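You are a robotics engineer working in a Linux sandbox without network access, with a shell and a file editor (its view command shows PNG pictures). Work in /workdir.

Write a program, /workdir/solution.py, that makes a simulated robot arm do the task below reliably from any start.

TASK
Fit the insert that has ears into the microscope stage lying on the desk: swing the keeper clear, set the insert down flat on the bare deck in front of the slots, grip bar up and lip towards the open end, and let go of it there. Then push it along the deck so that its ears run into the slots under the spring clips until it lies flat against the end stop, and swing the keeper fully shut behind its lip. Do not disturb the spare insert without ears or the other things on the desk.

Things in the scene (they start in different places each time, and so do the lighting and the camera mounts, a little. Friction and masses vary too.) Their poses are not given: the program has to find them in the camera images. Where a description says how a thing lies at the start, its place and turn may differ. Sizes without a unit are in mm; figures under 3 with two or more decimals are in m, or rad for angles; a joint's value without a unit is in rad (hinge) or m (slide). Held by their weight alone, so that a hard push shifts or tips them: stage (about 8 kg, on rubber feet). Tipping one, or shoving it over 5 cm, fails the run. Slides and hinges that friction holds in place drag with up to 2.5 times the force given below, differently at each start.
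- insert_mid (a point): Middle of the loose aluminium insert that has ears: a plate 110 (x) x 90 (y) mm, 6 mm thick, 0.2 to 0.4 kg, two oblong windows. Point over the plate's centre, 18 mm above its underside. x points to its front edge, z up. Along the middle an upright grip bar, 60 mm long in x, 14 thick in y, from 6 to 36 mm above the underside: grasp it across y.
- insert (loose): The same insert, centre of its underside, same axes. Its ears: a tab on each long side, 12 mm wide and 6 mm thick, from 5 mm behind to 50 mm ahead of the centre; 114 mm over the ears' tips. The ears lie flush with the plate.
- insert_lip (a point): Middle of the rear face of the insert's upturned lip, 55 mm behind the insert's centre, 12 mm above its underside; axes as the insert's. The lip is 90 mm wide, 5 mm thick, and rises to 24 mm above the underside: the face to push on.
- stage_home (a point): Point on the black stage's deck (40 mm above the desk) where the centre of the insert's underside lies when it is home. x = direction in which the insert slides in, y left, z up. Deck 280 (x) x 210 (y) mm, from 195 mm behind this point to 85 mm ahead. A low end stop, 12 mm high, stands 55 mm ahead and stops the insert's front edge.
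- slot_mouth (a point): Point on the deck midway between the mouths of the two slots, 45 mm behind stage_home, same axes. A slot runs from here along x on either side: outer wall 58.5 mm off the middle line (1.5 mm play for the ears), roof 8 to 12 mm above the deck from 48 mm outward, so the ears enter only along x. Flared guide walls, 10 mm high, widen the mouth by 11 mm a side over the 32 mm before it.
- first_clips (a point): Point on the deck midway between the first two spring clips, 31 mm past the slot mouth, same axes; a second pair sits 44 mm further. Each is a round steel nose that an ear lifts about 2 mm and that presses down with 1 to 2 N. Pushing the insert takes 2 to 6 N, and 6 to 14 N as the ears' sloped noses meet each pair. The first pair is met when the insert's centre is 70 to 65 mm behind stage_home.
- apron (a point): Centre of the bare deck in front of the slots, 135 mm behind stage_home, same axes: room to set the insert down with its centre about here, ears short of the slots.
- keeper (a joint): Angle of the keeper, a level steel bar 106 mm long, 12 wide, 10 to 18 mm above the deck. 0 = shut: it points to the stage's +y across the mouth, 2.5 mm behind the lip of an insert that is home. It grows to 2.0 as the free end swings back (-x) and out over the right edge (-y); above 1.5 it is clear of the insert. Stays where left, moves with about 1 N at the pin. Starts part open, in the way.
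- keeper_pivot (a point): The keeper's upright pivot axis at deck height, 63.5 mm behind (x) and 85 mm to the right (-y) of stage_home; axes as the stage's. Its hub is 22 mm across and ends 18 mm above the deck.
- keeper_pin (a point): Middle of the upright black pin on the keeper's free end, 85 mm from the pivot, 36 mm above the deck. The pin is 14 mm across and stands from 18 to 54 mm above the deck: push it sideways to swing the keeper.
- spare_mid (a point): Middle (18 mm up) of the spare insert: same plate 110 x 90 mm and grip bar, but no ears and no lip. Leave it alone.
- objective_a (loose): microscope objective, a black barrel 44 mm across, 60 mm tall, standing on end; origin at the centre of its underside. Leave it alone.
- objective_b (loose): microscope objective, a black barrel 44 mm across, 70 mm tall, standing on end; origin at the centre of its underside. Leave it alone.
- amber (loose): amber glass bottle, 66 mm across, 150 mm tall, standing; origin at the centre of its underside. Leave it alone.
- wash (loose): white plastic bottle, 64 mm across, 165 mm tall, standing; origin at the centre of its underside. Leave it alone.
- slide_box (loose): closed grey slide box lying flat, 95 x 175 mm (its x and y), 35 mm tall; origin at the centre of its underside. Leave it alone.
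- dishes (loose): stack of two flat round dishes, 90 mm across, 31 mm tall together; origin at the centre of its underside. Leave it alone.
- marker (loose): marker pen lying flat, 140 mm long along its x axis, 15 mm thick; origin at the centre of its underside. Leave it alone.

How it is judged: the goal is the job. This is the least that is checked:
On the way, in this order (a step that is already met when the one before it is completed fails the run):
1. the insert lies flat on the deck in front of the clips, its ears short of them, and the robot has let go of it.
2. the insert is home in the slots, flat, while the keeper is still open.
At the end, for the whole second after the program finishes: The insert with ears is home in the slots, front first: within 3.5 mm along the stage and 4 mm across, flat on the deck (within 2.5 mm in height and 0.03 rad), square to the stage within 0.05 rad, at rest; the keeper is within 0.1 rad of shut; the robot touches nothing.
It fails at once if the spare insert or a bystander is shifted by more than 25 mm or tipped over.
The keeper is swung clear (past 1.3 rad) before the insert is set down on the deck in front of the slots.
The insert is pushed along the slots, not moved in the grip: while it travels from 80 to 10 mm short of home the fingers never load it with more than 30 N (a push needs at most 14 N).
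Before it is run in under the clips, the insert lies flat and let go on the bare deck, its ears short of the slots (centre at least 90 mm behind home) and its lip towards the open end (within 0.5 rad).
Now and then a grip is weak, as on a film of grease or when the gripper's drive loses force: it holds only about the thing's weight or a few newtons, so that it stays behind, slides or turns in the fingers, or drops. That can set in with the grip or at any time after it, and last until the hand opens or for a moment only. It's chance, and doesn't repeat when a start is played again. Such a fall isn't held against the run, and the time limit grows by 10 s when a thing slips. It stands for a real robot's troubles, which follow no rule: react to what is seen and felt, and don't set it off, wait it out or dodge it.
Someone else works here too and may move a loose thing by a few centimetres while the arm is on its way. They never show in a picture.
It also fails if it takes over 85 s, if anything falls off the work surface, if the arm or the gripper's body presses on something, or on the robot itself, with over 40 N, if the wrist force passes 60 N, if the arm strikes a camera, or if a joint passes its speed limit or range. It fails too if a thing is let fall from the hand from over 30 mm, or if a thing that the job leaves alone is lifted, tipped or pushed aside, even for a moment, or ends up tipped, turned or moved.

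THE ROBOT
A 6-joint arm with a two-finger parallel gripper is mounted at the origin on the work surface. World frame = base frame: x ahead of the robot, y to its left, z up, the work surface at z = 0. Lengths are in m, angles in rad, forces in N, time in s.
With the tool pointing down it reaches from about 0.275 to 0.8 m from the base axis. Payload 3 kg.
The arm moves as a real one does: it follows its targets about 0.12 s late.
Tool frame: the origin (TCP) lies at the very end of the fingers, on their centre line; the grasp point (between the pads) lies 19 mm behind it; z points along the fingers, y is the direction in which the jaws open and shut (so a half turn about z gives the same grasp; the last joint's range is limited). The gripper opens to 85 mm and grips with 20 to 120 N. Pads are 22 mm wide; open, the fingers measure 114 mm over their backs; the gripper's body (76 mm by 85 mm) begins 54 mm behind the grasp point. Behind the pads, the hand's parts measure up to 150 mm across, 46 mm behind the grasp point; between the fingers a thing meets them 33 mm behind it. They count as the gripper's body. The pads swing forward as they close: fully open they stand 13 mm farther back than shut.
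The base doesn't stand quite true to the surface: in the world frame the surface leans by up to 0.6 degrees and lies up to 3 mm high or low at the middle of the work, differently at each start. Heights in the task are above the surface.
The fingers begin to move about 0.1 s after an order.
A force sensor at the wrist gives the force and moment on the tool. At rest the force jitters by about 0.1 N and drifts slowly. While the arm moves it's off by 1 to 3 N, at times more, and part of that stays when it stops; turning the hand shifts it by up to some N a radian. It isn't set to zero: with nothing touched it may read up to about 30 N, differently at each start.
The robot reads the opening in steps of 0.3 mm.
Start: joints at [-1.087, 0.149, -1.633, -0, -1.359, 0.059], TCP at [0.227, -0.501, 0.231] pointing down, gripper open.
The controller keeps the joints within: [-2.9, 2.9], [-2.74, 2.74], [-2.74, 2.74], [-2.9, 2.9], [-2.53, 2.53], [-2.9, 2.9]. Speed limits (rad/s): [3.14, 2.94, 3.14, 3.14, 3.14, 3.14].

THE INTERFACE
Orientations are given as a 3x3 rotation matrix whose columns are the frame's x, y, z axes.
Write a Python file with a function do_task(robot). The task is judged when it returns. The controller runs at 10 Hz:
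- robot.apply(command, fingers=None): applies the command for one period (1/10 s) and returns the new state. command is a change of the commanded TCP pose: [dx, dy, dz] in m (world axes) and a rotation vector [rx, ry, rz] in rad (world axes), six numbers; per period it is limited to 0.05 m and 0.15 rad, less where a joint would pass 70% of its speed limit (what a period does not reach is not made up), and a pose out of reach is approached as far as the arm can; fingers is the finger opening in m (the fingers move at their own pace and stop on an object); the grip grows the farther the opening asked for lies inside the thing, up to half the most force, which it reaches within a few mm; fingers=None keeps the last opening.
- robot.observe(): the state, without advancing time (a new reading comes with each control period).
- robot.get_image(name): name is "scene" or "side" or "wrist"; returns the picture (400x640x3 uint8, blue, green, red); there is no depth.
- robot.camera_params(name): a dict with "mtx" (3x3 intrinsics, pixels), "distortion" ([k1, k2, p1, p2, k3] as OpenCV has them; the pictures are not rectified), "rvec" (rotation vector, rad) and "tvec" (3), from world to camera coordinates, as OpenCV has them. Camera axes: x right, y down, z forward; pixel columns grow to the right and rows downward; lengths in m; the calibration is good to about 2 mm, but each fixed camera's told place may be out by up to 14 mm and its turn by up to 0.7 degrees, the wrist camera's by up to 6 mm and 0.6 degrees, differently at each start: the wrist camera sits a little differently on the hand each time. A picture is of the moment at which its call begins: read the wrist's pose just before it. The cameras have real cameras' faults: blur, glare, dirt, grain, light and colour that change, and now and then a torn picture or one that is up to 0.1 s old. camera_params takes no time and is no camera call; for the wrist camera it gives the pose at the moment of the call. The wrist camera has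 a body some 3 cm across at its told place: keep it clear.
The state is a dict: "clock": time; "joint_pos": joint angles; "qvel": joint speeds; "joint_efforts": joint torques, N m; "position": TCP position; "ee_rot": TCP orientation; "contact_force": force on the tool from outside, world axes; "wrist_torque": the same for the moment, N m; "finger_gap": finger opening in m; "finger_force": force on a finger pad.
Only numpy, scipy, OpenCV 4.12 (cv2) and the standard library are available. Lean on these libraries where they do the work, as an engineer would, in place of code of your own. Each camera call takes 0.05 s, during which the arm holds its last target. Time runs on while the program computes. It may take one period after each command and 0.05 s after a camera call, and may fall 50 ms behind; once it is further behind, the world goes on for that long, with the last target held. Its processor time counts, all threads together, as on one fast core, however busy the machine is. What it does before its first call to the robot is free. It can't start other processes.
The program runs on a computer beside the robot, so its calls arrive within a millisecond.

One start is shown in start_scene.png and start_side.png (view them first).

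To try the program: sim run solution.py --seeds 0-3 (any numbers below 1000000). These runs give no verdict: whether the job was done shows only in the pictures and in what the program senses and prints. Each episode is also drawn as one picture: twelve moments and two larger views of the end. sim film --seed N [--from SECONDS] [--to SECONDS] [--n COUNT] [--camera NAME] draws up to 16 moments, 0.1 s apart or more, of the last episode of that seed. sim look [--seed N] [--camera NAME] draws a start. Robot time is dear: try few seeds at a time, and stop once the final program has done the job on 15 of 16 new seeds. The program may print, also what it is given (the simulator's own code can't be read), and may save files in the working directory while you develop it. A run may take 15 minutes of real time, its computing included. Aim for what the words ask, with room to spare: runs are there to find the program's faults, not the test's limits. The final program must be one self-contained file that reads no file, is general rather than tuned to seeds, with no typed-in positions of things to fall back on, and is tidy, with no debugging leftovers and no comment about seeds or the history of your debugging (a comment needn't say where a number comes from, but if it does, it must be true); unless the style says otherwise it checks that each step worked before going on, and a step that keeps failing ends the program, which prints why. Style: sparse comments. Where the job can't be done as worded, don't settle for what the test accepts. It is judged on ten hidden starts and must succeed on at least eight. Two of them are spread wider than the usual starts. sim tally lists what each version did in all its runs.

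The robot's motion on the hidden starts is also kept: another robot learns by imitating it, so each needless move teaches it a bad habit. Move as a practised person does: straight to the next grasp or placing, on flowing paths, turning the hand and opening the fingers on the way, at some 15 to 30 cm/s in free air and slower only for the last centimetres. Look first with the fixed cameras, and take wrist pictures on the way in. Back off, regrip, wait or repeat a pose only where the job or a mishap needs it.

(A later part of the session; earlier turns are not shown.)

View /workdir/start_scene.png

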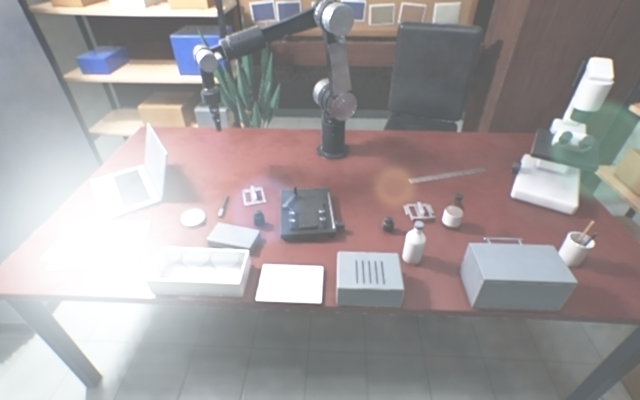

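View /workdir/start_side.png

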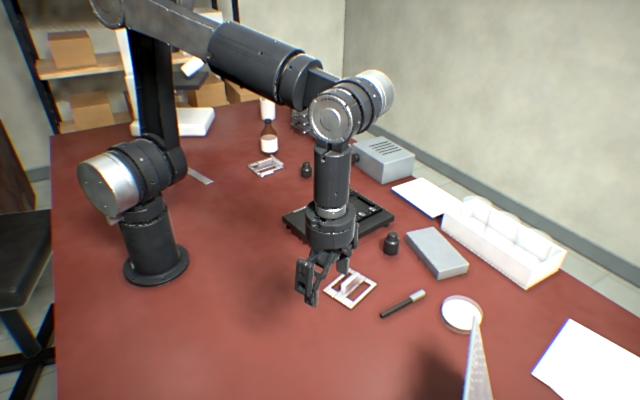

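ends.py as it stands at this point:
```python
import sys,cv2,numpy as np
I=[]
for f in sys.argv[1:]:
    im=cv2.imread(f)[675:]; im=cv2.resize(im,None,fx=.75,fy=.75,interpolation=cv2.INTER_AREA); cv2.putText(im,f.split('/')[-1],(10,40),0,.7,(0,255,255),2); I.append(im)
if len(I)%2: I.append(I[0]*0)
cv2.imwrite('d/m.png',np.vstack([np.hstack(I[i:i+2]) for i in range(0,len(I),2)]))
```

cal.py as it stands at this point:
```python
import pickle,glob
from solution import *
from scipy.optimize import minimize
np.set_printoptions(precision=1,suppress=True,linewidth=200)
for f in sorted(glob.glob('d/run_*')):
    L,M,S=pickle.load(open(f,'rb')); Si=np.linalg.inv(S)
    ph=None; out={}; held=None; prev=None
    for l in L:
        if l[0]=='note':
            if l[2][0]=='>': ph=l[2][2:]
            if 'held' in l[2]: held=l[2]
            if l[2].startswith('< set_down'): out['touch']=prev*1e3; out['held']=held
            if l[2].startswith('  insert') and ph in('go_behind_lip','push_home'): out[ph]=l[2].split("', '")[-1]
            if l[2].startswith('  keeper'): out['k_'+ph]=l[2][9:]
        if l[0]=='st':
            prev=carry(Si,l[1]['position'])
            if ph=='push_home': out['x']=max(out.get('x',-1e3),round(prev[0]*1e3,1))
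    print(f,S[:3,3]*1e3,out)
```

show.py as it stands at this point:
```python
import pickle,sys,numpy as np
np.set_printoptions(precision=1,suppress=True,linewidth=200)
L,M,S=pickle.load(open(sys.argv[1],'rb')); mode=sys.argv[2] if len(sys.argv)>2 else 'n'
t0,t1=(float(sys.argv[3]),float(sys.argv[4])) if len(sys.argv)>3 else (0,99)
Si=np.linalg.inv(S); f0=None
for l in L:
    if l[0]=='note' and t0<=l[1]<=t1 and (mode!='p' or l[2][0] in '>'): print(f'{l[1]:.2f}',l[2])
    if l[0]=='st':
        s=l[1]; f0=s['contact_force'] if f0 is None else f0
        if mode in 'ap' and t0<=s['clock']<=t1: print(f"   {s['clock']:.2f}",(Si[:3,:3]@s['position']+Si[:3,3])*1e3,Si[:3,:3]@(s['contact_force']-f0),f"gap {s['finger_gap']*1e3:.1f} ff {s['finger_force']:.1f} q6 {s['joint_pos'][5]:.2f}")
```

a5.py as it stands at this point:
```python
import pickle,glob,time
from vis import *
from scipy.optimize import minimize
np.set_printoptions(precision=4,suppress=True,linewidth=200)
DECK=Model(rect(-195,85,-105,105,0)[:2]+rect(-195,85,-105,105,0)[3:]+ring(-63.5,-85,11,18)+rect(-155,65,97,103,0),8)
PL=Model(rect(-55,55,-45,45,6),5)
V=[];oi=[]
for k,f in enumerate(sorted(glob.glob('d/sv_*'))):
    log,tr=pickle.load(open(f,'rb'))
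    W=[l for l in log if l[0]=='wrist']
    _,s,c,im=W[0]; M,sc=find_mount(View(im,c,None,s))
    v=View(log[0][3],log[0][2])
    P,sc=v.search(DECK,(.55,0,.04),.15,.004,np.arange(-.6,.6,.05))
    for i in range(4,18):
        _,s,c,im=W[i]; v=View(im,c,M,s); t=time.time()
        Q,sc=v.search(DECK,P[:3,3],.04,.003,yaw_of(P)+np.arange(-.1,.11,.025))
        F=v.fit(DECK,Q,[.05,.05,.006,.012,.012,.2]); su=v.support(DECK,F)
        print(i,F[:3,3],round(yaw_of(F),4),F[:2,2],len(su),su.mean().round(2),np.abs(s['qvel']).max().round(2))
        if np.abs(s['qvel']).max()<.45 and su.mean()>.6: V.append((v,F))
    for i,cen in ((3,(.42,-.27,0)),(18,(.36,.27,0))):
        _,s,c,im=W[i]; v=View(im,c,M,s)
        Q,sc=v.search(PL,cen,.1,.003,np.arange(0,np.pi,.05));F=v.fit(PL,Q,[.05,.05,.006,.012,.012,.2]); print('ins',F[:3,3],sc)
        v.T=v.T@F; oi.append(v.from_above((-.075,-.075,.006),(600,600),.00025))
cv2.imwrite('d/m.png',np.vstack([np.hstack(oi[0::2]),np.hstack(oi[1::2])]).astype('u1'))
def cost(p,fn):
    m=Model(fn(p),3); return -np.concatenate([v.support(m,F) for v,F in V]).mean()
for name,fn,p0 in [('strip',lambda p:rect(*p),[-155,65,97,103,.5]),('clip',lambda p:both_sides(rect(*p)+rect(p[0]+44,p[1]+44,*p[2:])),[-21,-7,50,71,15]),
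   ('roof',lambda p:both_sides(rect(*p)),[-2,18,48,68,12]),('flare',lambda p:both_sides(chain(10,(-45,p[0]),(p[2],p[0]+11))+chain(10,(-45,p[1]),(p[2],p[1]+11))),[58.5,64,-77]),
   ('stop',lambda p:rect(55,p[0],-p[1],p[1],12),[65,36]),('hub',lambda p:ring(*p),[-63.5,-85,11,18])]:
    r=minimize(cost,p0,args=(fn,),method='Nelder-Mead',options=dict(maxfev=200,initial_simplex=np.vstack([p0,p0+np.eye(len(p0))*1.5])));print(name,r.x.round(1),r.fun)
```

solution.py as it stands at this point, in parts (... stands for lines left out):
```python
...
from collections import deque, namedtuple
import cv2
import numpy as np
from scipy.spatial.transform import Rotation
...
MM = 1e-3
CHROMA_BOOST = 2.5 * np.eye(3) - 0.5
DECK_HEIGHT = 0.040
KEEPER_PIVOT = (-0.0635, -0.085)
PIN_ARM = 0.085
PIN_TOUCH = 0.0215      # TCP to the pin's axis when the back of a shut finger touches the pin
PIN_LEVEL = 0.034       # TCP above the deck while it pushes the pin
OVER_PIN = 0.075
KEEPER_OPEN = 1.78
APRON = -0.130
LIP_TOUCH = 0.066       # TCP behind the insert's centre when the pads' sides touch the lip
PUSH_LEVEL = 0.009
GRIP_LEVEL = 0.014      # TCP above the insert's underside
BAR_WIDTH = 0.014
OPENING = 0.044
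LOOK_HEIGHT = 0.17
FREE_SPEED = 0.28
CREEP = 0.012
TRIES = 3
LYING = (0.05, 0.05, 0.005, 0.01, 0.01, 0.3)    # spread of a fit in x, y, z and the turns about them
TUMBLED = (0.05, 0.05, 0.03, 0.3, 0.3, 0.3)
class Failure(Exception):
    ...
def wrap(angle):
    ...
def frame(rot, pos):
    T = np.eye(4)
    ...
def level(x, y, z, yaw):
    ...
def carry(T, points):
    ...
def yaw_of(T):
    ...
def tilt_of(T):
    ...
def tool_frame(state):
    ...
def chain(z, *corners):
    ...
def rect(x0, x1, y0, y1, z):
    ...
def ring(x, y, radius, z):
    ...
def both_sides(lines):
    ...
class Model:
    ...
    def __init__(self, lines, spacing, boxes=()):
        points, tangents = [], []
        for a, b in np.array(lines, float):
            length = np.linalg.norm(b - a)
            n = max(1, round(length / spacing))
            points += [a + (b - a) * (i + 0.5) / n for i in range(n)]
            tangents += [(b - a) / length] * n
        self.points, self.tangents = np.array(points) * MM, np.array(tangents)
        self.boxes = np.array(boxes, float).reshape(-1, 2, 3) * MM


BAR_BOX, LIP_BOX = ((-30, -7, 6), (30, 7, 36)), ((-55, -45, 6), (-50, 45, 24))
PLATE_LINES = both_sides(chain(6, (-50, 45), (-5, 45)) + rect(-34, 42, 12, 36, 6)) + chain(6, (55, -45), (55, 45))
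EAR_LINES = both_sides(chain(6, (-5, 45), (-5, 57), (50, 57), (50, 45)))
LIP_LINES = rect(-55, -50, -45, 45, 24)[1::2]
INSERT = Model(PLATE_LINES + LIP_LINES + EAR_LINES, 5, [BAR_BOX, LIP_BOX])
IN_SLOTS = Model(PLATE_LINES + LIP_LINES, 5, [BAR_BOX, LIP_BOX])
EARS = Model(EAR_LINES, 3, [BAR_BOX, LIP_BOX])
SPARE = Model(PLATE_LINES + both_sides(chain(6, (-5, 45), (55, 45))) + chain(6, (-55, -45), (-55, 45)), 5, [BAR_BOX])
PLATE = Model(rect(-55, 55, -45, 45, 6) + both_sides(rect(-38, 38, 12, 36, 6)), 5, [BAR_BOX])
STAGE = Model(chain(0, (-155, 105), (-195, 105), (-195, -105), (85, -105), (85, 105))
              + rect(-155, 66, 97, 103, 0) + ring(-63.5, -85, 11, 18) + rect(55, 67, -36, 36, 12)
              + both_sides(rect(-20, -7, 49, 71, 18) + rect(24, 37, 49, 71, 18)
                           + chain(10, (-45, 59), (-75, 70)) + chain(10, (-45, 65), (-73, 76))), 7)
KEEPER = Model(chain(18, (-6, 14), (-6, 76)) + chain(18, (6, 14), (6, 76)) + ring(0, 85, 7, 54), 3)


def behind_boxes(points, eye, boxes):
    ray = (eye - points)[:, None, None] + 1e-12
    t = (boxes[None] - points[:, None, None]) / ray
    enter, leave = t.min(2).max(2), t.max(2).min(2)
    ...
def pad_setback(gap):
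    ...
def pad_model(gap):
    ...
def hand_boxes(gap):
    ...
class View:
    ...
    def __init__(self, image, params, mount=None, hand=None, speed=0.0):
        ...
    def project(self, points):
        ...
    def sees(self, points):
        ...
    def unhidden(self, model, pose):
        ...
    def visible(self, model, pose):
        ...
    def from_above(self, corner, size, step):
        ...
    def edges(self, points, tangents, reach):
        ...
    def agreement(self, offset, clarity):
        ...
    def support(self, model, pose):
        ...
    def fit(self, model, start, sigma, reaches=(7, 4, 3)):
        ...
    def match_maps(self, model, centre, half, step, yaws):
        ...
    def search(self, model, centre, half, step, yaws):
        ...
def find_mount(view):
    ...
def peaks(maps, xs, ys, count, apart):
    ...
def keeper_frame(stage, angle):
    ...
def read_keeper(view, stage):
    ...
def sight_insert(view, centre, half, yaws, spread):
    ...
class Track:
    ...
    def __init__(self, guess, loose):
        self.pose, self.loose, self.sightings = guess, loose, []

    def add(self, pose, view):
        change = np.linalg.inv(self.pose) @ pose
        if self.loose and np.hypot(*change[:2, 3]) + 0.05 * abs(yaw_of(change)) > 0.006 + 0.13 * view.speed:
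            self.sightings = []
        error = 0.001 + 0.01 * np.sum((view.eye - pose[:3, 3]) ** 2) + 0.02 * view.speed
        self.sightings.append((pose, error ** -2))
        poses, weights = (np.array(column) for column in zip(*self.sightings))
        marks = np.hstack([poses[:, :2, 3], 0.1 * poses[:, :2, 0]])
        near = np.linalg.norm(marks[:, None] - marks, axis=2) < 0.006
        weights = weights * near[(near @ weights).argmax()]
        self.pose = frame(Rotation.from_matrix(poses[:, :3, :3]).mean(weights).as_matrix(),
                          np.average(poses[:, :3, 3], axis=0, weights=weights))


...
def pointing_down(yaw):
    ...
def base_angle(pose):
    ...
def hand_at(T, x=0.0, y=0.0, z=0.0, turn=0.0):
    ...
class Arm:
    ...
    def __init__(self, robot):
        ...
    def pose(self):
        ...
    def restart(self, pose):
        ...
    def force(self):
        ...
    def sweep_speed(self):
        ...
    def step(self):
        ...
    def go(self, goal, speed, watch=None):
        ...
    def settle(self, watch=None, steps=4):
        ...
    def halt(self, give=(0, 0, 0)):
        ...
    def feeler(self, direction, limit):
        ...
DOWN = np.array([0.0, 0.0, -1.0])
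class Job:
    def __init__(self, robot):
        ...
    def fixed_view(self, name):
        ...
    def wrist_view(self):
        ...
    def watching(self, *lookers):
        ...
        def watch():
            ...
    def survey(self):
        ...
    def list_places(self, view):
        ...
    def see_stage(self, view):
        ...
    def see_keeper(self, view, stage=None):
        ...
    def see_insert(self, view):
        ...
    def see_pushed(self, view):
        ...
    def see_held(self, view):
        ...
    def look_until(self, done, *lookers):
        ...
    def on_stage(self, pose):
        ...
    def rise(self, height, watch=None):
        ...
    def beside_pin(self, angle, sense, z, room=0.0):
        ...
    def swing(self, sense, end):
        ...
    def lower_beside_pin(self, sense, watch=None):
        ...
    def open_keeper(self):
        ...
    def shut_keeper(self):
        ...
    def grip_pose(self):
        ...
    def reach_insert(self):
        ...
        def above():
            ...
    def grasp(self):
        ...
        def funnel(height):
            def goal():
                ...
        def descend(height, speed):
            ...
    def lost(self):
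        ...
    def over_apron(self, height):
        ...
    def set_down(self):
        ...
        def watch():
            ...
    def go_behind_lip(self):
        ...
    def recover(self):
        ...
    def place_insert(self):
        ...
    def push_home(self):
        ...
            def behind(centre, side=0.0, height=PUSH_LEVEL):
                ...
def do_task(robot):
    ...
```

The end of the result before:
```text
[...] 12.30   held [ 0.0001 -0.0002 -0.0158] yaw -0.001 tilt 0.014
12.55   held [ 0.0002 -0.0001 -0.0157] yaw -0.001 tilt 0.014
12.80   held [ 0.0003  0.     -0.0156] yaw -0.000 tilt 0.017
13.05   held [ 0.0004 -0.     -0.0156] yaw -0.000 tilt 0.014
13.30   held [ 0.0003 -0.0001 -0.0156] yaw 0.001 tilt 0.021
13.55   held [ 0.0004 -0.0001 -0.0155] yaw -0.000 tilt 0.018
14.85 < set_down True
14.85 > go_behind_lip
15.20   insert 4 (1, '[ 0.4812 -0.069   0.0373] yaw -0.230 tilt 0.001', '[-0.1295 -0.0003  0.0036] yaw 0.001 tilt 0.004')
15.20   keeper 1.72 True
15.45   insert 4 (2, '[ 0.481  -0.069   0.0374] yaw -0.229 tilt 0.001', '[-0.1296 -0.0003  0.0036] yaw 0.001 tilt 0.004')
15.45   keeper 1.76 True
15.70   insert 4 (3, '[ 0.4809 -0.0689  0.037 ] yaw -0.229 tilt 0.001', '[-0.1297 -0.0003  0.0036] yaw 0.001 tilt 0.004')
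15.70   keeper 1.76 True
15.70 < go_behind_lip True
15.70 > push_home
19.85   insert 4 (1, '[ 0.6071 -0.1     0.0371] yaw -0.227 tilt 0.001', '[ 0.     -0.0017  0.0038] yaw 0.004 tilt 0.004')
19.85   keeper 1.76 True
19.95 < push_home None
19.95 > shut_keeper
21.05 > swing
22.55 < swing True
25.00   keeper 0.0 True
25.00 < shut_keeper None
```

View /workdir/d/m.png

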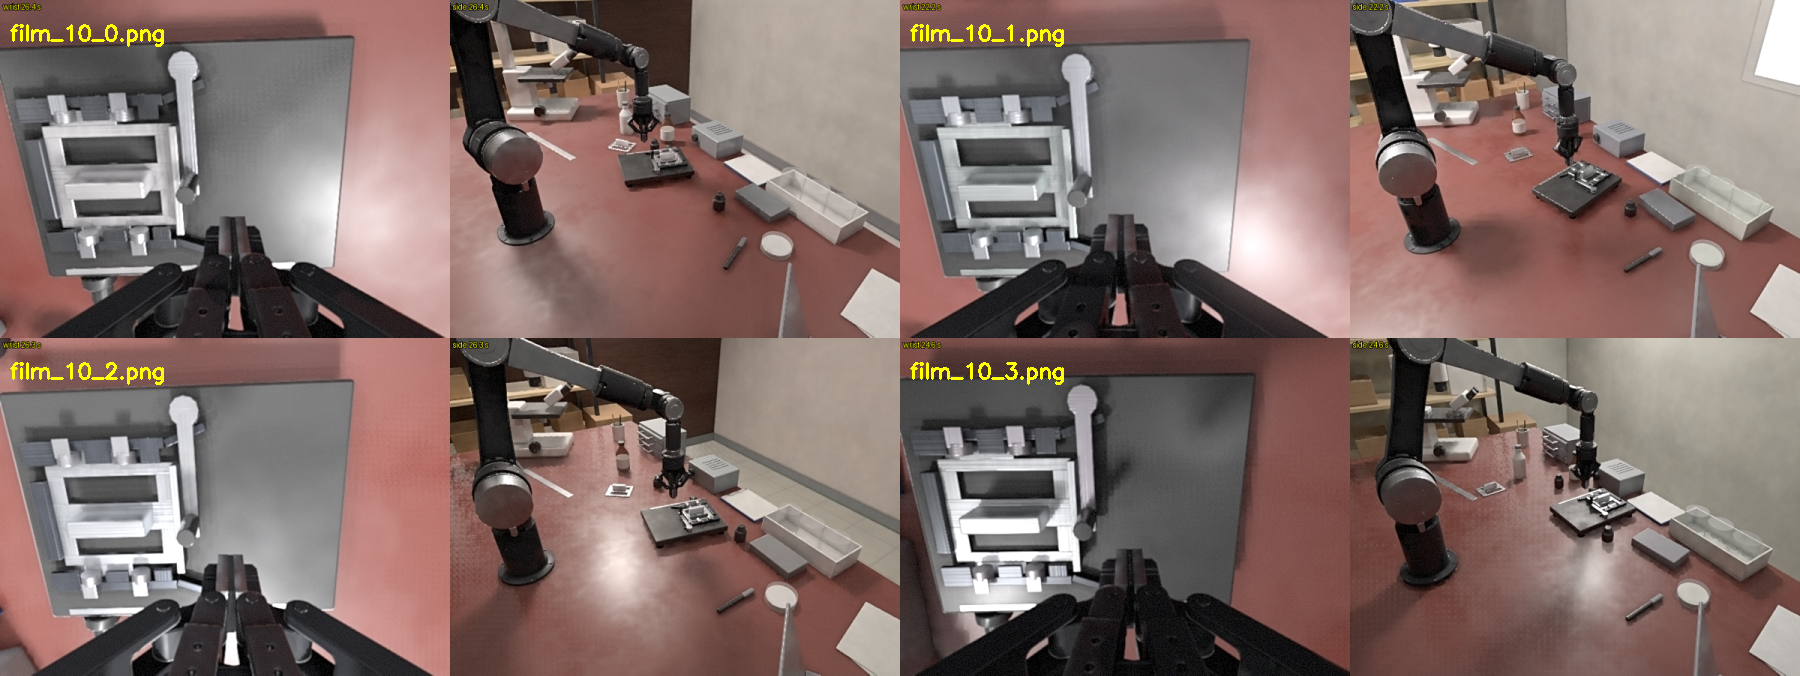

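```bash
cd /workdir; cat > cal2.py <<'E'
import pickle,glob
from solution import *
from scipy.optimize import minimize
np.set_printoptions(precision=1,suppress=True,linewidth=200)
V=[]
for f,dz in zip(sorted(glob.glob('d/run_*')),(3.2,5.3,4.3,3.1,3.6)):
    L,M,S=pickle.load(open(f,'rb')); S=S.copy(); S[2,3]+=dz*1e-3
    for l in L:
        if l[0]=='im' and l[1]=='wrist':
            v=View(l[4],l[3],M,l[2])
            sp=np.abs(l[2]['qvel'][[0,5]]).max()
            if v.visible(STAGE,S).mean()>.3 and sp<.35 and v.support(STAGE,S)>.35 and (l[2]['finger_force']<1): V.append((v,S,l[2]['clock']))
print(len(V))
def prof(name,line,axis):
    out=[]
    for d in np.arange(-4,4.1,.25):
        m=Model([tuple(np.array(p)+d*np.eye(3)[axis] for p in line)],4); r=[]
        for v,S,t in V:
            ok=v.visible(m,S)
            if ok.sum()>1:
                *_,o,c=v.edges(carry(S,m.points[ok]),m.tangents[ok]@S[:3,:3].T,3); r+=list(c*np.exp(-.5*(o/.8)**2))
        out.append((np.mean(r),d))
    print(name,line,'best',np.round(max(out),2))
prof('rear',((-195,-100,0),(-195,100,0)),0)
prof('front',((85,-100,0),(85,100,0)),0)
prof('right',((-190,-105,0),(80,-105,0)),1)
prof('left',((-190,105,0),(-160,105,0)),1)
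prof('strip in',((-150,96,0),(60,96,0)),1)
prof('strip out',((-150,103,0),(60,103,0)),1)
prof('strip end',((-155,97,0),(-155,103,0)),0) if 0 else 0
def cost(p,fn):
    m=Model(fn(p),3); return -np.mean([v.support(m,F) for v,F,t in V if t<7])
for name,fn,p0 in [('strip',lambda p:rect(p[0],p[1],p[2],p[3],0),[-155,65,96,102]),('clip',lambda p:both_sides(rect(*p)+rect(p[0]+44,p[1]+44,*p[2:])),[-21,-7,50,71,15]),
   ('flare',lambda p:both_sides(chain(10,(-45,p[0]),(p[2],p[0]+11))+chain(10,(-45,p[1]),(p[2],p[1]+11))),[58.5,64,-77]),
   ('hub',lambda p:ring(*p),[-63.5,-85,11,18])]:
    r=minimize(cost,p0,args=(fn,),method='Nelder-Mead',options=dict(maxfev=150,initial_simplex=np.vstack([p0,p0+np.eye(len(p0))*1.5])));print(name,r.x.round(1),r.fun)
E
python3 cal2.py 2>&1 | grep -v Warn
```

```text
30
rear ((-195, -100, 0), (-195, 100, 0)) best [0.5 1. ]
front ((85, -100, 0), (85, 100, 0)) best [ 0.3 -1.8]
right ((-190, -105, 0), (80, -105, 0)) best [0.4 0.2]
left ((-190, 105, 0), (-160, 105, 0)) best [ 0.4 -4. ]
strip in ((-150, 96, 0), (60, 96, 0)) best [ 0.7 -2. ]
strip out ((-150, 103, 0), (60, 103, 0)) best [ 0.6 -2.8]
strip [-153.2   65.6   94.2  100.9] -0.7814185903118768
clip [-20.1  -7.7  48.2  69.1  17.4] -0.5237870398971497
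flare [ 58.2  64.9 -75.1] -0.5847061057199732
hub [-64.  -86.1  11.1  12.5] -0.6632458888128566
```

```bash
cd /workdir; python3 - <<'E'
s=open('solution.py').read()
a=s.index('STAGE = Model(');b=s.index('KEEPER = Model(')
s=s[:a]+'''STAGE = Model(chain(0, (-157, 104), (-194, 104), (-194, -104), (84, -104), (84, 104))
              + rect(-154, 65, 95, 101.5, 0) + ring(-63.5, -85, 11, 17) + rect(55, 67, -36, 36, 12)
              + both_sides(rect(-20.5, -7.5, 48, 69, 17) + rect(23.5, 36.5, 48, 69, 17)
                           + chain(10, (-45, 58.5), (-76, 69.5)) + chain(10, (-45, 65), (-75, 76))), 7)
'''+s[b:]
s=s.replace("self.pose, self.loose, self.sightings = guess, loose, []","self.pose, self.loose = guess, loose\n        self.sightings = deque(maxlen=3 if loose else None)").replace("            self.sightings = []\n","            self.sightings.clear()\n")
open('solution.py','w').write(s)
E
cat > cal3.py <<'E'
import pickle,glob
from solution import *
np.set_printoptions(precision=1,suppress=True,linewidth=200)
for f,dz in zip(sorted(glob.glob('d/run_*')),(3.2,5.3,4.3,3.1,3.6)):
    L,M,S=pickle.load(open(f,'rb')); S=S.copy(); S[2,3]+=dz*1e-3
    j=Job.__new__(Job); j.stage=Track(level(S[0,3]+.02,S[1,3]-.01,.04,yaw_of(S)+.03),False); st=[]
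    for l in L:
        if l[0]=='note' and l[2]=='> swing': break
        if l[0]=='st': st.append(l[1])
        if l[0]=='im' and l[1]=='wrist' and len(st)>1:
            a=Arm.__new__(Arm); a.before,a.state=st[-2:]
            j.see_stage(View(l[4],l[3],M,l[2],a.sweep_speed()))
    D=np.linalg.inv(S)@j.stage.pose
    print(len(j.stage.sightings),D[:3,3]*1e3,'apron',carry(D,(-.13,0,0))*1e3,round(yaw_of(D),4),[round(float(p[2,3]-S[2,3])*1e3,1) for p,w in j.stage.sightings])
E
python3 cal3.py; cat solution.py shim.py > dev.py; sim run dev.py --seeds 5-9
```

```text
9 [-0.4 -0.1 -1.2] apron [-130.4   -0.7   -1.3] 0.0043 [-1.0, -1.8, 0.5, 0.4, -0.4, -2.3, -0.9, -1.2, -1.3]
7 [-0.4 -0.1 -3.5] apron [-130.4   -0.3   -3.4] 0.0008 [0.1, -1.2, -3.7, -4.5, -1.5, -2.5, -5.1]
6 [-0.1 -0.7 -1. ] apron [-130.1   -0.7   -1. ] 0.0004 [-0.1, -0.6, -3.0, -3.6, -0.4, -0.9]
7 [ 0.  -0.5 -0.6] apron [-130.    -1.2   -0.6] 0.0054 [-0.8, -1.0, -1.0, 1.2, -0.5, -0.6, -0.7]
7 [-0.  -0.4 -1. ] apron [-130.    -0.6   -1.3] 0.0018 [0.3, -1.0, -2.0, 0.1, -1.1, -1.4, -0.7]
seed 5: ran (26.48 s, 0.78 s of it while the program computed)
  peaks (forces smoothed over 0.04 s; joint_speed as a share of its limit): {'wrist_N': 18.63, 'joint_speed': 0.45}
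  printed:
    insert home, keeper shut (0.00 rad)
    /workdir/d/run_1799226348.25.pkl
seed 6: ran (24.23 s, 0.38 s of it while the program computed)
  peaks (forces smoothed over 0.04 s; joint_speed as a share of its limit): {'wrist_N': 30.71, 'joint_speed': 0.45}
  printed:
    insert home, keeper shut (0.00 rad)
    /workdir/d/run_1799226347.14.pkl
seed 7: ran (24.95 s, 0.35 s of it while the program computed)
  peaks (forces smoothed over 0.04 s; joint_speed as a share of its limit): {'wrist_N': 18.27, 'joint_speed': 0.45}
  printed:
    insert home, keeper shut (-0.02 rad)
    /workdir/d/run_1799226347.91.pkl
seed 8: ran (24.04 s, 0.39 s of it while the program computed)
  peaks (forces smoothed over 0.04 s; joint_speed as a share of its limit): {'wrist_N': 22.51, 'joint_speed': 0.45}; upsets: ['insert was moved 16 mm at 6.9 s']
  printed:
    insert home, keeper shut (0.00 rad)
    /workdir/d/run_1799226346.20.pkl
seed 9: ran (27.32 s, 0.37 s of it while the program computed)
  peaks (forces smoothed over 0.04 s; joint_speed as a share of its limit): {'wrist_N': 20.93, 'joint_speed': 0.49}; upsets: ['insert was moved 22 mm at 7.6 s']
  printed:
    insert home, keeper shut (0.00 rad)
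    /workdir/d/run_1799226383.96.pkl
seed 5 drawn, picture: /workdir/pics/film_15_5.png
seed 6 drawn, picture: /workdir/pics/film_15_6.png
seed 7 drawn, picture: /workdir/pics/film_15_7.png
seed 8 drawn, picture: /workdir/pics/film_15_8.png
seed 9 drawn, picture: /workdir/pics/film_15_9.png
5 run
```

```bash
cd /workdir; python3 ends.py pics/film_15_*.png; python3 cal.py | tail -5 | cut -c1-420; python3 show.py d/run_1799226347.14.pkl p | awk '{print}' | sed -n 45,150p;  python3 show.py d/run_1799226348.25.pkl n | cut -c1-150 | head -70
```

View /workdir/d/m.png

```text
d/run_1799226346.20.pkl [636.1  61.7  36.4] {'k_open_keeper': '1.02 True', 'k_swing': '0.0 True', 'touch': array([-128.9,    0.1,   16.6]), 'held': '  held [-0.0007 -0.0003 -0.0158] yaw -0.006 tilt 0.025', 'go_behind_lip': "[-0.1297 -0.0003  0.0012] yaw 0.004 tilt 0.006')", 'k_go_behind_lip': '1.7 True', 'x': np.float64(-65.5), 'push_home': "[0.0005 0.0003 0.0013] yaw -0.002 tilt 0.006')", 'k_push_home': '1.7 True'}
d/run_1799226347.14.pkl [576.1 -89.6  40.2] {'k_open_keeper': '1.04 True', 'k_swing': '0.0 True', 'touch': array([-129.4,   -0.3,   15.6]), 'held': '  held [-0.0002  0.0001 -0.0154] yaw 0.002 tilt 0.020', 'go_behind_lip': "[-0.13    0.0001  0.0005] yaw -0.001 tilt 0.006')", 'k_go_behind_lip': '1.68 True', 'x': np.float64(-66.0), 'push_home': "[-0.0008  0.0006  0.0001] yaw -0.005 tilt 0.007')", 'k_push_home': '1.68 Tr
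d/run_1799226347.91.pkl [567.4 103.6  39.4] {'k_open_keeper': '1.0 True', 'k_swing': '-0.02 True', 'touch': array([-130.2,   -0.1,   16.7]), 'held': '  held [ 0.0004  0.0001 -0.015 ] yaw 0.004 tilt 0.021', 'go_behind_lip': "[-0.1308  0.0001  0.0014] yaw -0.003 tilt 0.001')", 'k_go_behind_lip': '1.7 True', 'x': np.float64(-65.3), 'push_home': "[ 0.     -0.0002  0.0016] yaw 0.004 tilt 0.000')", 'k_push_home': '1.7 True
d/run_1799226348.25.pkl [654.4 -46.6  35.8] {'k_open_keeper': '0.52 True', 'k_swing': '0.0 True', 'touch': array([-129.7,   -0.3,   15.9]), 'held': '  held [ 0.0002  0.     -0.0148] yaw -0.004 tilt 0.009', 'go_behind_lip': "[-0.1301 -0.0001  0.0016] yaw -0.002 tilt 0.004')", 'k_go_behind_lip': '1.72 True', 'x': np.float64(-66.1), 'push_home': "[ 0.0001 -0.0019  0.0016] yaw -0.001 tilt 0.003')", 'k_push_home': '1.72 T
d/run_1799226383.96.pkl [599.6  44.7  35.8] {'k_open_keeper': '0.5 True', 'k_swing': '0.0 True', 'touch': array([-129.3,   -0.3,   16.2]), 'held': '  held [-0.0003  0.0001 -0.0145] yaw 0.003 tilt 0.017', 'go_behind_lip': "[-0.1301 -0.0001  0.002 ] yaw -0.002 tilt 0.006')", 'k_go_behind_lip': '1.72 True', 'x': np.float64(-66.1), 'push_home': "[0.0001 0.0016 0.002 ] yaw -0.001 tilt 0.006')", 'k_push_home': '1.72 True'}
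   5.33 [-143.6  -19.9  105.7] [-0.9 -0.4 -1.4] gap 44.0 ff 0.0 q6 -0.40
   5.48 [-140.6   13.   108.3] [ 0.2 -2.1  0.7] gap 44.0 ff 0.0 q6 -0.37
   5.58 [-137.7   34.9  111.1] [ 0.  -2.   1.3] gap 44.0 ff 0.0 q6 -0.35
   5.73 [-132.7   67.7  117.5] [-1.2 -0.8  1.1] gap 44.0 ff 0.0 q6 -0.33
   5.83 [-130.    89.7  120.6] [-1.7 -1.2 -0.1] gap 44.0 ff 0.0 q6 -0.31
   5.98 [-125.9  122.4  124. ] [-1.2 -0.2  0.2] gap 44.0 ff 0.0 q6 -0.30
   6.08 [-123.6  144.3  126.2] [-2.  -1.9  3.3] gap 44.0 ff 0.0 q6 -0.28
   6.23 [-119.3  177.1  129.5] [-1.7 -0.4  1.8] gap 44.0 ff 0.0 q6 -0.27
   6.33 [-117.1  198.1  130.2] [-1.4 -0.2 -0. ] gap 44.0 ff 0.0 q6 -0.26
   6.48 [-114.4  228.4  128.2] [-1.1 -0.2 -0.5] gap 44.0 ff 0.0 q6 -0.26
   6.58 [-114.   247.1  124.5] [-1.2 -1.8 -0.1] gap 44.0 ff 0.0 q6 -0.26
   6.73 [-110.7  275.5  116.7] [-0.3  0.   0.5] gap 44.0 ff 0.0 q6 -0.27
   6.83 [-108.6  293.9  111. ] [ 0.1 -0.3  1.7] gap 44.0 ff 0.0 q6 -0.28
   6.98 [-106.2  316.2   99.3] [-0.4 -0.7  1. ] gap 44.0 ff 0.0 q6 -0.29
   7.08 [-104.8  325.7   89.4] [-1.8 -0.2  1.4] gap 44.0 ff 0.0 q6 -0.29
   7.23 [-103.2  334.1   70.9] [-1.6 -0.5 -0.2] gap 44.0 ff 0.0 q6 -0.30
   7.33 [-99.7 336.8  59.9] [-0.8  0.   2.2] gap 44.0 ff 0.0 q6 -0.30
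   7.48 [-100.6  336.1   36.8] [-0.1 -2.  -0.1] gap 44.0 ff 0.0 q6 -0.30
   7.58 [-100.8  336.    23.4] [-1.4 -1.8  0.7] gap 44.0 ff 0.0 q6 -0.30
   7.73 [-102.1  335.1    4. ] [-0.6 -1.1  0.5] gap 44.0 ff 0.0 q6 -0.30
   7.83 [-101.6  335.4   -5. ] [-0.6 -0.4  0.2] gap 44.0 ff 0.0 q6 -0.30
   7.93 [-101.6  335.4  -13.8] [-0.7 -0.8  0.5] gap 44.0 ff 0.0 q6 -0.30
   8.03 [-101.9  335.2  -19.7] [-0.9 -1.  -0.4] gap 44.0 ff 0.0 q6 -0.30
   8.13 [-101.8  335.3  -22.6] [-1.2 -0.8  0.3] gap 44.0 ff 0.0 q6 -0.30
   8.23 [-101.7  335.3  -23.1] [-1.  -0.9  0.3] gap 30.8 ff 0.0 q6 -0.30
   8.33 [-101.7  335.3  -23.1] [-1.2 -0.8  0.4] gap 15.8 ff 0.0 q6 -0.30
   8.43 [-101.5  335.5  -22.9] [-2.4  0.2 16.8] gap 12.6 ff 63.5 q6 -0.30
   8.53 [-101.5  335.5  -22.9] [-2.5  0.3 16.9] gap 12.6 ff 63.5 q6 -0.30
8.53 > set_down
   8.63 [-101.5  335.5  -22.9] [-2.5  0.2 16.9] gap 12.6 ff 63.5 q6 -0.30
   8.78 [-101.9  335.2  -22.5] [-0.4 -0.2 -2.6] gap 12.6 ff 60.8 q6 -0.30
   8.88 [-104.8  333.3  -16.4] [-1.3 -0.6 -3.3] gap 12.6 ff 60.8 q6 -0.30
   9.03 [-105.   333.1    3.4] [-0.1 -0.5 -2.4] gap 12.6 ff 60.8 q6 -0.30
   9.13 [-103.9  333.9   20.6] [-1.2 -0.8 -2.5] gap 12.6 ff 60.8 q6 -0.30
   9.28 [-102.8  334.7   46. ] [-0.3 -0.1 -2.8] gap 12.6 ff 60.8 q6 -0.29
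   9.38 [-103.5  330.1   58.2] [-0.4 -0.4 -4.6] gap 12.6 ff 60.8 q6 -0.29
   9.53 [-101.   315.6   75.9] [-0.7  0.8 -0.7] gap 12.6 ff 60.9 q6 -0.27
   9.63 [-103.5  297.    78.4] [-0.5  0.2 -2.7] gap 12.6 ff 60.9 q6 -0.25
   9.78 [-107.3  264.1   80.7] [-0.8  1.1 -1.5] gap 12.6 ff 60.8 q6 -0.22
   9.88 [-109.1  241.5   81.4] [-0.5  1.8 -2.9] gap 12.6 ff 60.8 q6 -0.19
   10.03 [-112.2  207.9   83.1] [-0.6  0.6 -2.3] gap 12.6 ff 60.8 q6 -0.17
   10.13 [-113.3  185.6   84.2] [ 0.3  0.6 -1.1] gap 12.6 ff 60.8 q6 -0.15
   10.28 [-116.3  152.2   85.9] [-1.1  0.8 -2.2] gap 12.6 ff 60.8 q6 -0.12
   10.38 [-117.6  129.9   86.9] [-1.8 -0.1 -3.8] gap 12.6 ff 60.8 q6 -0.11
   10.53 [-120.8   96.4   88.7] [-0.1  2.3 -3.5] gap 12.6 ff 60.8 q6 -0.09
   10.63 [-122.2   74.    89.8] [-0.7 -1.3 -2.5] gap 12.6 ff 60.8 q6 -0.08
   10.78 [-125.2   41.2   91.2] [-0.1 -0.7 -2.7] gap 12.6 ff 60.8 q6 -0.06
   10.88 [-127.6   24.3   89.9] [-0.6 -0.6 -2.2] gap 12.6 ff 60.8 q6 -0.06
   11.03 [-128.7    6.4   85.9] [-1.9 -0.2 -0.3] gap 12.6 ff 60.8 q6 -0.05
   11.13 [-128.2    1.    76.9] [-0.4 -1.2 -0.9] gap 12.6 ff 60.8 q6 -0.05
   11.28 [-130.2   -0.4   57.6] [-1.6 -0.7 -2.1] gap 12.6 ff 60.8 q6 -0.05
   11.38 [-129.8   -0.4   48. ] [-1.1  0.3 -2.7] gap 12.6 ff 60.8 q6 -0.05
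   11.48 [-129.6   -0.4   37.8] [-0.8 -0.2 -1.9] gap 12.6 ff 60.8 q6 -0.05
   11.58 [-130.1   -0.3   30.1] [-0.3 -0.8 -2.7] gap 12.6 ff 60.8 q6 -0.05
   11.68 [-130.    -0.3   26. ] [-0.1 -0.3 -2.5] gap 12.6 ff 60.8 q6 -0.05
   11.78 [-129.7   -0.3   24. ] [-0.4 -0.1 -2.1] gap 12.6 ff 60.8 q6 -0.05
   11.88 [-129.5   -0.3   22.9] [-0.9 -0.3 -2.1] gap 12.6 ff 60.8 q6 -0.05
   11.98 [-129.5   -0.3   21.9] [-1.  -0.3 -2.1] gap 12.6 ff 60.8 q6 -0.05
   12.08 [-129.5   -0.3   20.8] [-1.2 -0.1 -2.1] gap 12.6 ff 60.8 q6 -0.05
   12.18 [-129.6   -0.3   19.6] [-0.8 -0.2 -2.5] gap 12.6 ff 60.8 q6 -0.05
   12.28 [-129.6   -0.3   18.4] [-0.8 -0.6 -2.5] gap 12.6 ff 60.8 q6 -0.05
   12.38 [-129.6   -0.3   17.2] [-0.8 -0.7 -1.9] gap 12.6 ff 60.8 q6 -0.05
   12.48 [-129.6   -0.3   16.1] [-0.3  0.3  0.8] gap 12.6 ff 61.2 q6 -0.05
   12.58 [-129.5   -0.3   15.9] [-4.5  1.1 25.3] gap 12.6 ff 64.4 q6 -0.05
   12.68 [-129.5   -0.3   15.8] [-5.3  1.5 32.2] gap 12.6 ff 65.5 q6 -0.05
   12.78 [-129.4   -0.3   15.6] [-0.  -0.2  1.4] gap 26.1 ff 0.0 q6 -0.05
12.78 > go_behind_lip
   12.88 [-129.4   -0.3   15.6] [-0.8 -0.2  0.7] gap 41.0 ff 0.0 q6 -0.05
   12.98 [-130.3   -0.3   16.8] [-0.2 -0.4 -0.6] gap 44.0 ff 0.0 q6 -0.05
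   13.08 [-134.4   -0.1   23.9] [ 0.8 -0.6 -0.6] gap 44.0 ff 0.0 q6 -0.05
   13.23 [-140.8   -0.4   36.4] [ 0.7 -0.3  0.3] gap 44.0 ff 0.0 q6 -0.05
   13.33 [-148.9   -0.6   42.4] [ 0.3 -1.5 -0.4] gap 44.0 ff 0.0 q6 -0.05
   13.48 [-162.7   -0.6   48.4] [-0.6  0.4  0.5] gap 44.0 ff 0.0 q6 -0.05
   13.58 [-173.3   -0.6   48.2] [-0.3  0.2 -0.4] gap 44.0 ff 0.0 q6 -0.05
13.63 > push_home
   13.73 [-190.    -0.5   47.8] [ 0.1 -0.2  0.2] gap 44.0 ff 0.0 q6 -0.06
   13.83 [-198.7   -0.5   45.5] [ 0.1 -0.6  1.6] gap 44.0 ff 0.0 q6 -0.06
   13.93 [-206.7   -0.3   39.3] [-1.2 -0.3 -0.4] gap 44.0 ff 0.0 q6 -0.06
   14.03 [-209.    -0.4   31.9] [-0.9 -0.7  0.5] gap 44.0 ff 0.0 q6 -0.06
   14.13 [-207.4   -0.4   24.2] [-1.4 -0.2  1. ] gap 44.0 ff 0.0 q6 -0.06
   14.23 [-206.7   -0.4   15.2] [-0.8 -0.3  0.4] gap 44.0 ff 0.0 q6 -0.06
   14.33 [-206.8   -0.4    8. ] [-1.8  0.4 -0.4] gap 44.0 ff 0.0 q6 -0.06
   14.43 [-199.7   -0.8    7.7] [-1.4  0.8 -0.2] gap 44.0 ff 0.0 q6 -0.06
   14.53 [-190.2   -1.4    9.2] [-1.5 -0.7  0. ] gap 44.0 ff 0.2 q6 -0.06
   14.63 [-181.3   -1.9    9.8] [-0.9  0.1 -0.7] gap 44.0 ff 0.2 q6 -0.06
   14.73 [-172.9   -2.3    9.8] [-1.3 -0.2  0.3] gap 44.0 ff 0.2 q6 -0.05
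   14.83 [-164.6   -1.7    9.9] [-1.4 -0.4  0. ] gap 44.0 ff 0.2 q6 -0.05
   14.93 [-156.7   -1.1    9.9] [-1.4  0.1 -0.3] gap 44.0 ff 0.2 q6 -0.05
   15.03 [-149.6   -0.7    9.9] [-1.6 -0.8  0.5] gap 44.0 ff 0.2 q6 -0.05
   15.13 [-143.1   -0.4    9.9] [-1.   0.7 -0.3] gap 44.0 ff 0.3 q6 -0.05
   15.23 [-137.2   -0.3   10. ] [-1.  -0.2 -0. ] gap 44.0 ff 0.3 q6 -0.05
   15.33 [-131.5   -0.3   10. ] [-1.5 -0.8 -0.2] gap 44.0 ff 0.3 q6 -0.05
   15.43 [-125.7   -0.3   10.1] [-1.2 -0.2 -0.5] gap 44.0 ff 0.5 q6 -0.05
   15.53 [-121.6   -0.4   10. ] [-5.6 -2.3  3.8] gap 44.0 ff 2.1 q6 -0.05
   15.63 [-116.    -0.4   10.1] [-3.3 -1.3  1.6] gap 44.0 ff 1.4 q6 -0.05
   15.73 [-110.6   -0.4   10. ] [-3.6 -1.1  2.2] gap 44.0 ff 1.5 q6 -0.05
   15.83 [-105.3   -0.3   10. ] [-3.6 -2.7  1.8] gap 44.0 ff 1.5 q6 -0.05
   15.93 [-99.9  -0.3  10.1] [-4.4 -2.4  1.9] gap 44.0 ff 1.5 q6 -0.05
   16.03 [-94.5  -0.3  10.1] [-4.2 -2.2  2.7] gap 44.0 ff 1.5 q6 -0.05
   16.13 [-89.   -0.3  10.1] [-4.4 -2.3  2.9] gap 44.0 ff 1.5 q6 -0.04
   16.23 [-83.7  -0.3  10. ] [-3.7 -2.5  2.8] gap 44.0 ff 1.5 q6 -0.04
   16.33 [-79.6  -0.4   9.9] [-7.1 -4.   4.6] gap 44.0 ff 3.0 q6 -0.04
   16.43 [-76.6  -0.5   9.9] [-6.7 -3.7  5.3] gap 44.0 ff 3.1 q6 -0.04
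   16.53 [-74.   -0.4   9.9] [-5.  -3.   3.7] gap 44.0 ff 2.2 q6 -0.04
   16.63 [-72.5  -0.3   9.9] [-3.3 -2.6  2. ] gap 44.0 ff 1.5 q6 -0.04
   16.73 [-71.4  -0.2   9.9] [-2.7 -2.4  0.5] gap 44.0 ff 1.2 q6 -0.04
0.00 > survey
0.62 < survey None
0.62 > open_keeper
0.77   stage 0 [ 0.655 -0.06   0.04 ] yaw -0.120 tilt 0.000 0.58
0.82   insert 3 None
1.07   stage 0 [ 0.655 -0.06   0.04 ] yaw -0.120 tilt 0.000 0.58
1.07   insert 3 None
1.32   stage 0 [ 0.655 -0.06   0.04 ] yaw -0.120 tilt 0.000 0.58
1.32   insert 3 None
1.57   stage 0 [ 0.655 -0.06   0.04 ] yaw -0.120 tilt 0.000 0.58
1.62   insert 3 None
1.88   stage 0 [ 0.655 -0.06   0.04 ] yaw -0.120 tilt 0.000 0.58
1.94   insert 3 None
2.19   stage 0 [ 0.655 -0.06   0.04 ] yaw -0.120 tilt 0.000 0.58
2.26   insert 3 None
2.51   stage 0 [ 0.655 -0.06   0.04 ] yaw -0.120 tilt 0.000 0.58
2.58   insert 3 None
2.83   stage 0 [ 0.655 -0.06   0.04 ] yaw -0.120 tilt 0.000 0.58
2.88   insert 3 None
3.13   keeper 0.54 True
3.13   stage 1 [ 0.6536 -0.046   0.0363] yaw -0.116 tilt 0.004 0.54
3.13   insert 3 None
3.38   keeper 0.54 True
3.38   stage 2 [ 0.6544 -0.0454  0.0351] yaw -0.115 tilt 0.003 0.54
3.38   insert 3 None
3.63   keeper 0.54 True
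3.63   stage 3 [ 0.6547 -0.0451  0.0346] yaw -0.117 tilt 0.001 0.54
3.63   insert 3 None
3.88   keeper 0.52 True
3.88   stage 4 [ 0.6547 -0.0454  0.0349] yaw -0.118 tilt 0.002 0.52
4.13   keeper 0.52 True
4.13   stage 5 [ 0.6546 -0.0459  0.0354] yaw -0.118 tilt 0.002 0.52
4.38   keeper 0.52 True
4.38   stage 6 [ 0.6545 -0.0464  0.0358] yaw -0.118 tilt 0.002 0.52
4.63   keeper 0.52 True
4.63   stage 7 [ 0.6544 -0.0466  0.0358] yaw -0.118 tilt 0.005 0.52
4.63 > swing
5.73 < swing True
6.08   keeper 1.7 True
6.18 < open_keeper None
6.18 > grasp
6.18 > reach_insert
6.33   insert 3 None
6.58   insert 3 None
6.83   insert 3 None
7.08   insert 3 None
7.33   insert 3 None
7.58   insert 3 None
7.83   insert 3 None
8.08   insert 3 (1, '[ 0.4075  0.2218 -0.0014] yaw 2.497 tilt 0.000', '[-0.2766  0.2374 -0.0388] yaw 2.614 tilt 0.005')
8.33   insert 3 (2, '[ 0.4075  0.2222 -0.0009] yaw 2.491 tilt 0.000', '[-0.2766  0.2376 -0.0386] yaw 2.611 tilt 0.005')
8.43 < reach_insert None
8.58   insert 3 (3, '[ 0.4085  0.2218 -0.0006] yaw 2.486 tilt 0.000', '[-0.2763  0.2376 -0.0384] yaw 2.609 tilt 0.005')
8.83   insert 3 (3, '[ 0.4089  0.2213 -0.0002] yaw 2.484 tilt 0.001', '[-0.2757  0.2374 -0.0379] yaw 2.604 tilt 0.005')
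9.08   insert 3 (3, '[ 0.409   0.2212 -0.0001] yaw 2.486 tilt 0.003', '[-0.2752  0.237  -0.0376] yaw 2.603 tilt 0.006')
9.33   insert 3 (3, '[ 0.4089  0.2212 -0.0004] yaw 2.487 tilt 0.002', '[-0.2752  0.237  -0.0377] yaw 2.604 tilt 0.006')
10.23 < grasp True
10.23 > set_down
10.38   held [ 0.0002 -0.0002 -0.015 ] yaw -0.003 tilt 0.013
10.63   held [ 0.0003 -0.0001 -0.015 ] yaw -0.003 tilt 0.009
10.88   held [ 0.0003 -0.0001 -0.015 ] yaw -0.003 tilt 0.007
11.13   held [ 0.0003 -0.0001 -0.015 ] yaw -0.003 tilt 0.008
11.38   held [ 0.0003 -0.0001 -0.015 ] yaw -0.004 tilt 0.009
11.63   held [ 0.0003 -0.0001 -0.0151] yaw -0.005 tilt 0.009
11.88   held [ 0.0003 -0.0001 -0.0151] yaw -0.006 tilt 0.009
12.13   held [ 0.0003 -0.0001 -0.015 ] yaw -0.008 tilt 0.012
12.38   held [ 0.0002 -0.0001 -0.0149] yaw -0.007 tilt 0.011
12.63   held [ 0.0002 -0.0001 -0.015 ] yaw -0.007 tilt 0.007
12.88   held [ 0.0002 -0.0001 -0.015 ] yaw -0.005 tilt 0.008
13.13   held [ 0.0002 -0.0001 -0.015 ] yaw -0.003 tilt 0.010
```

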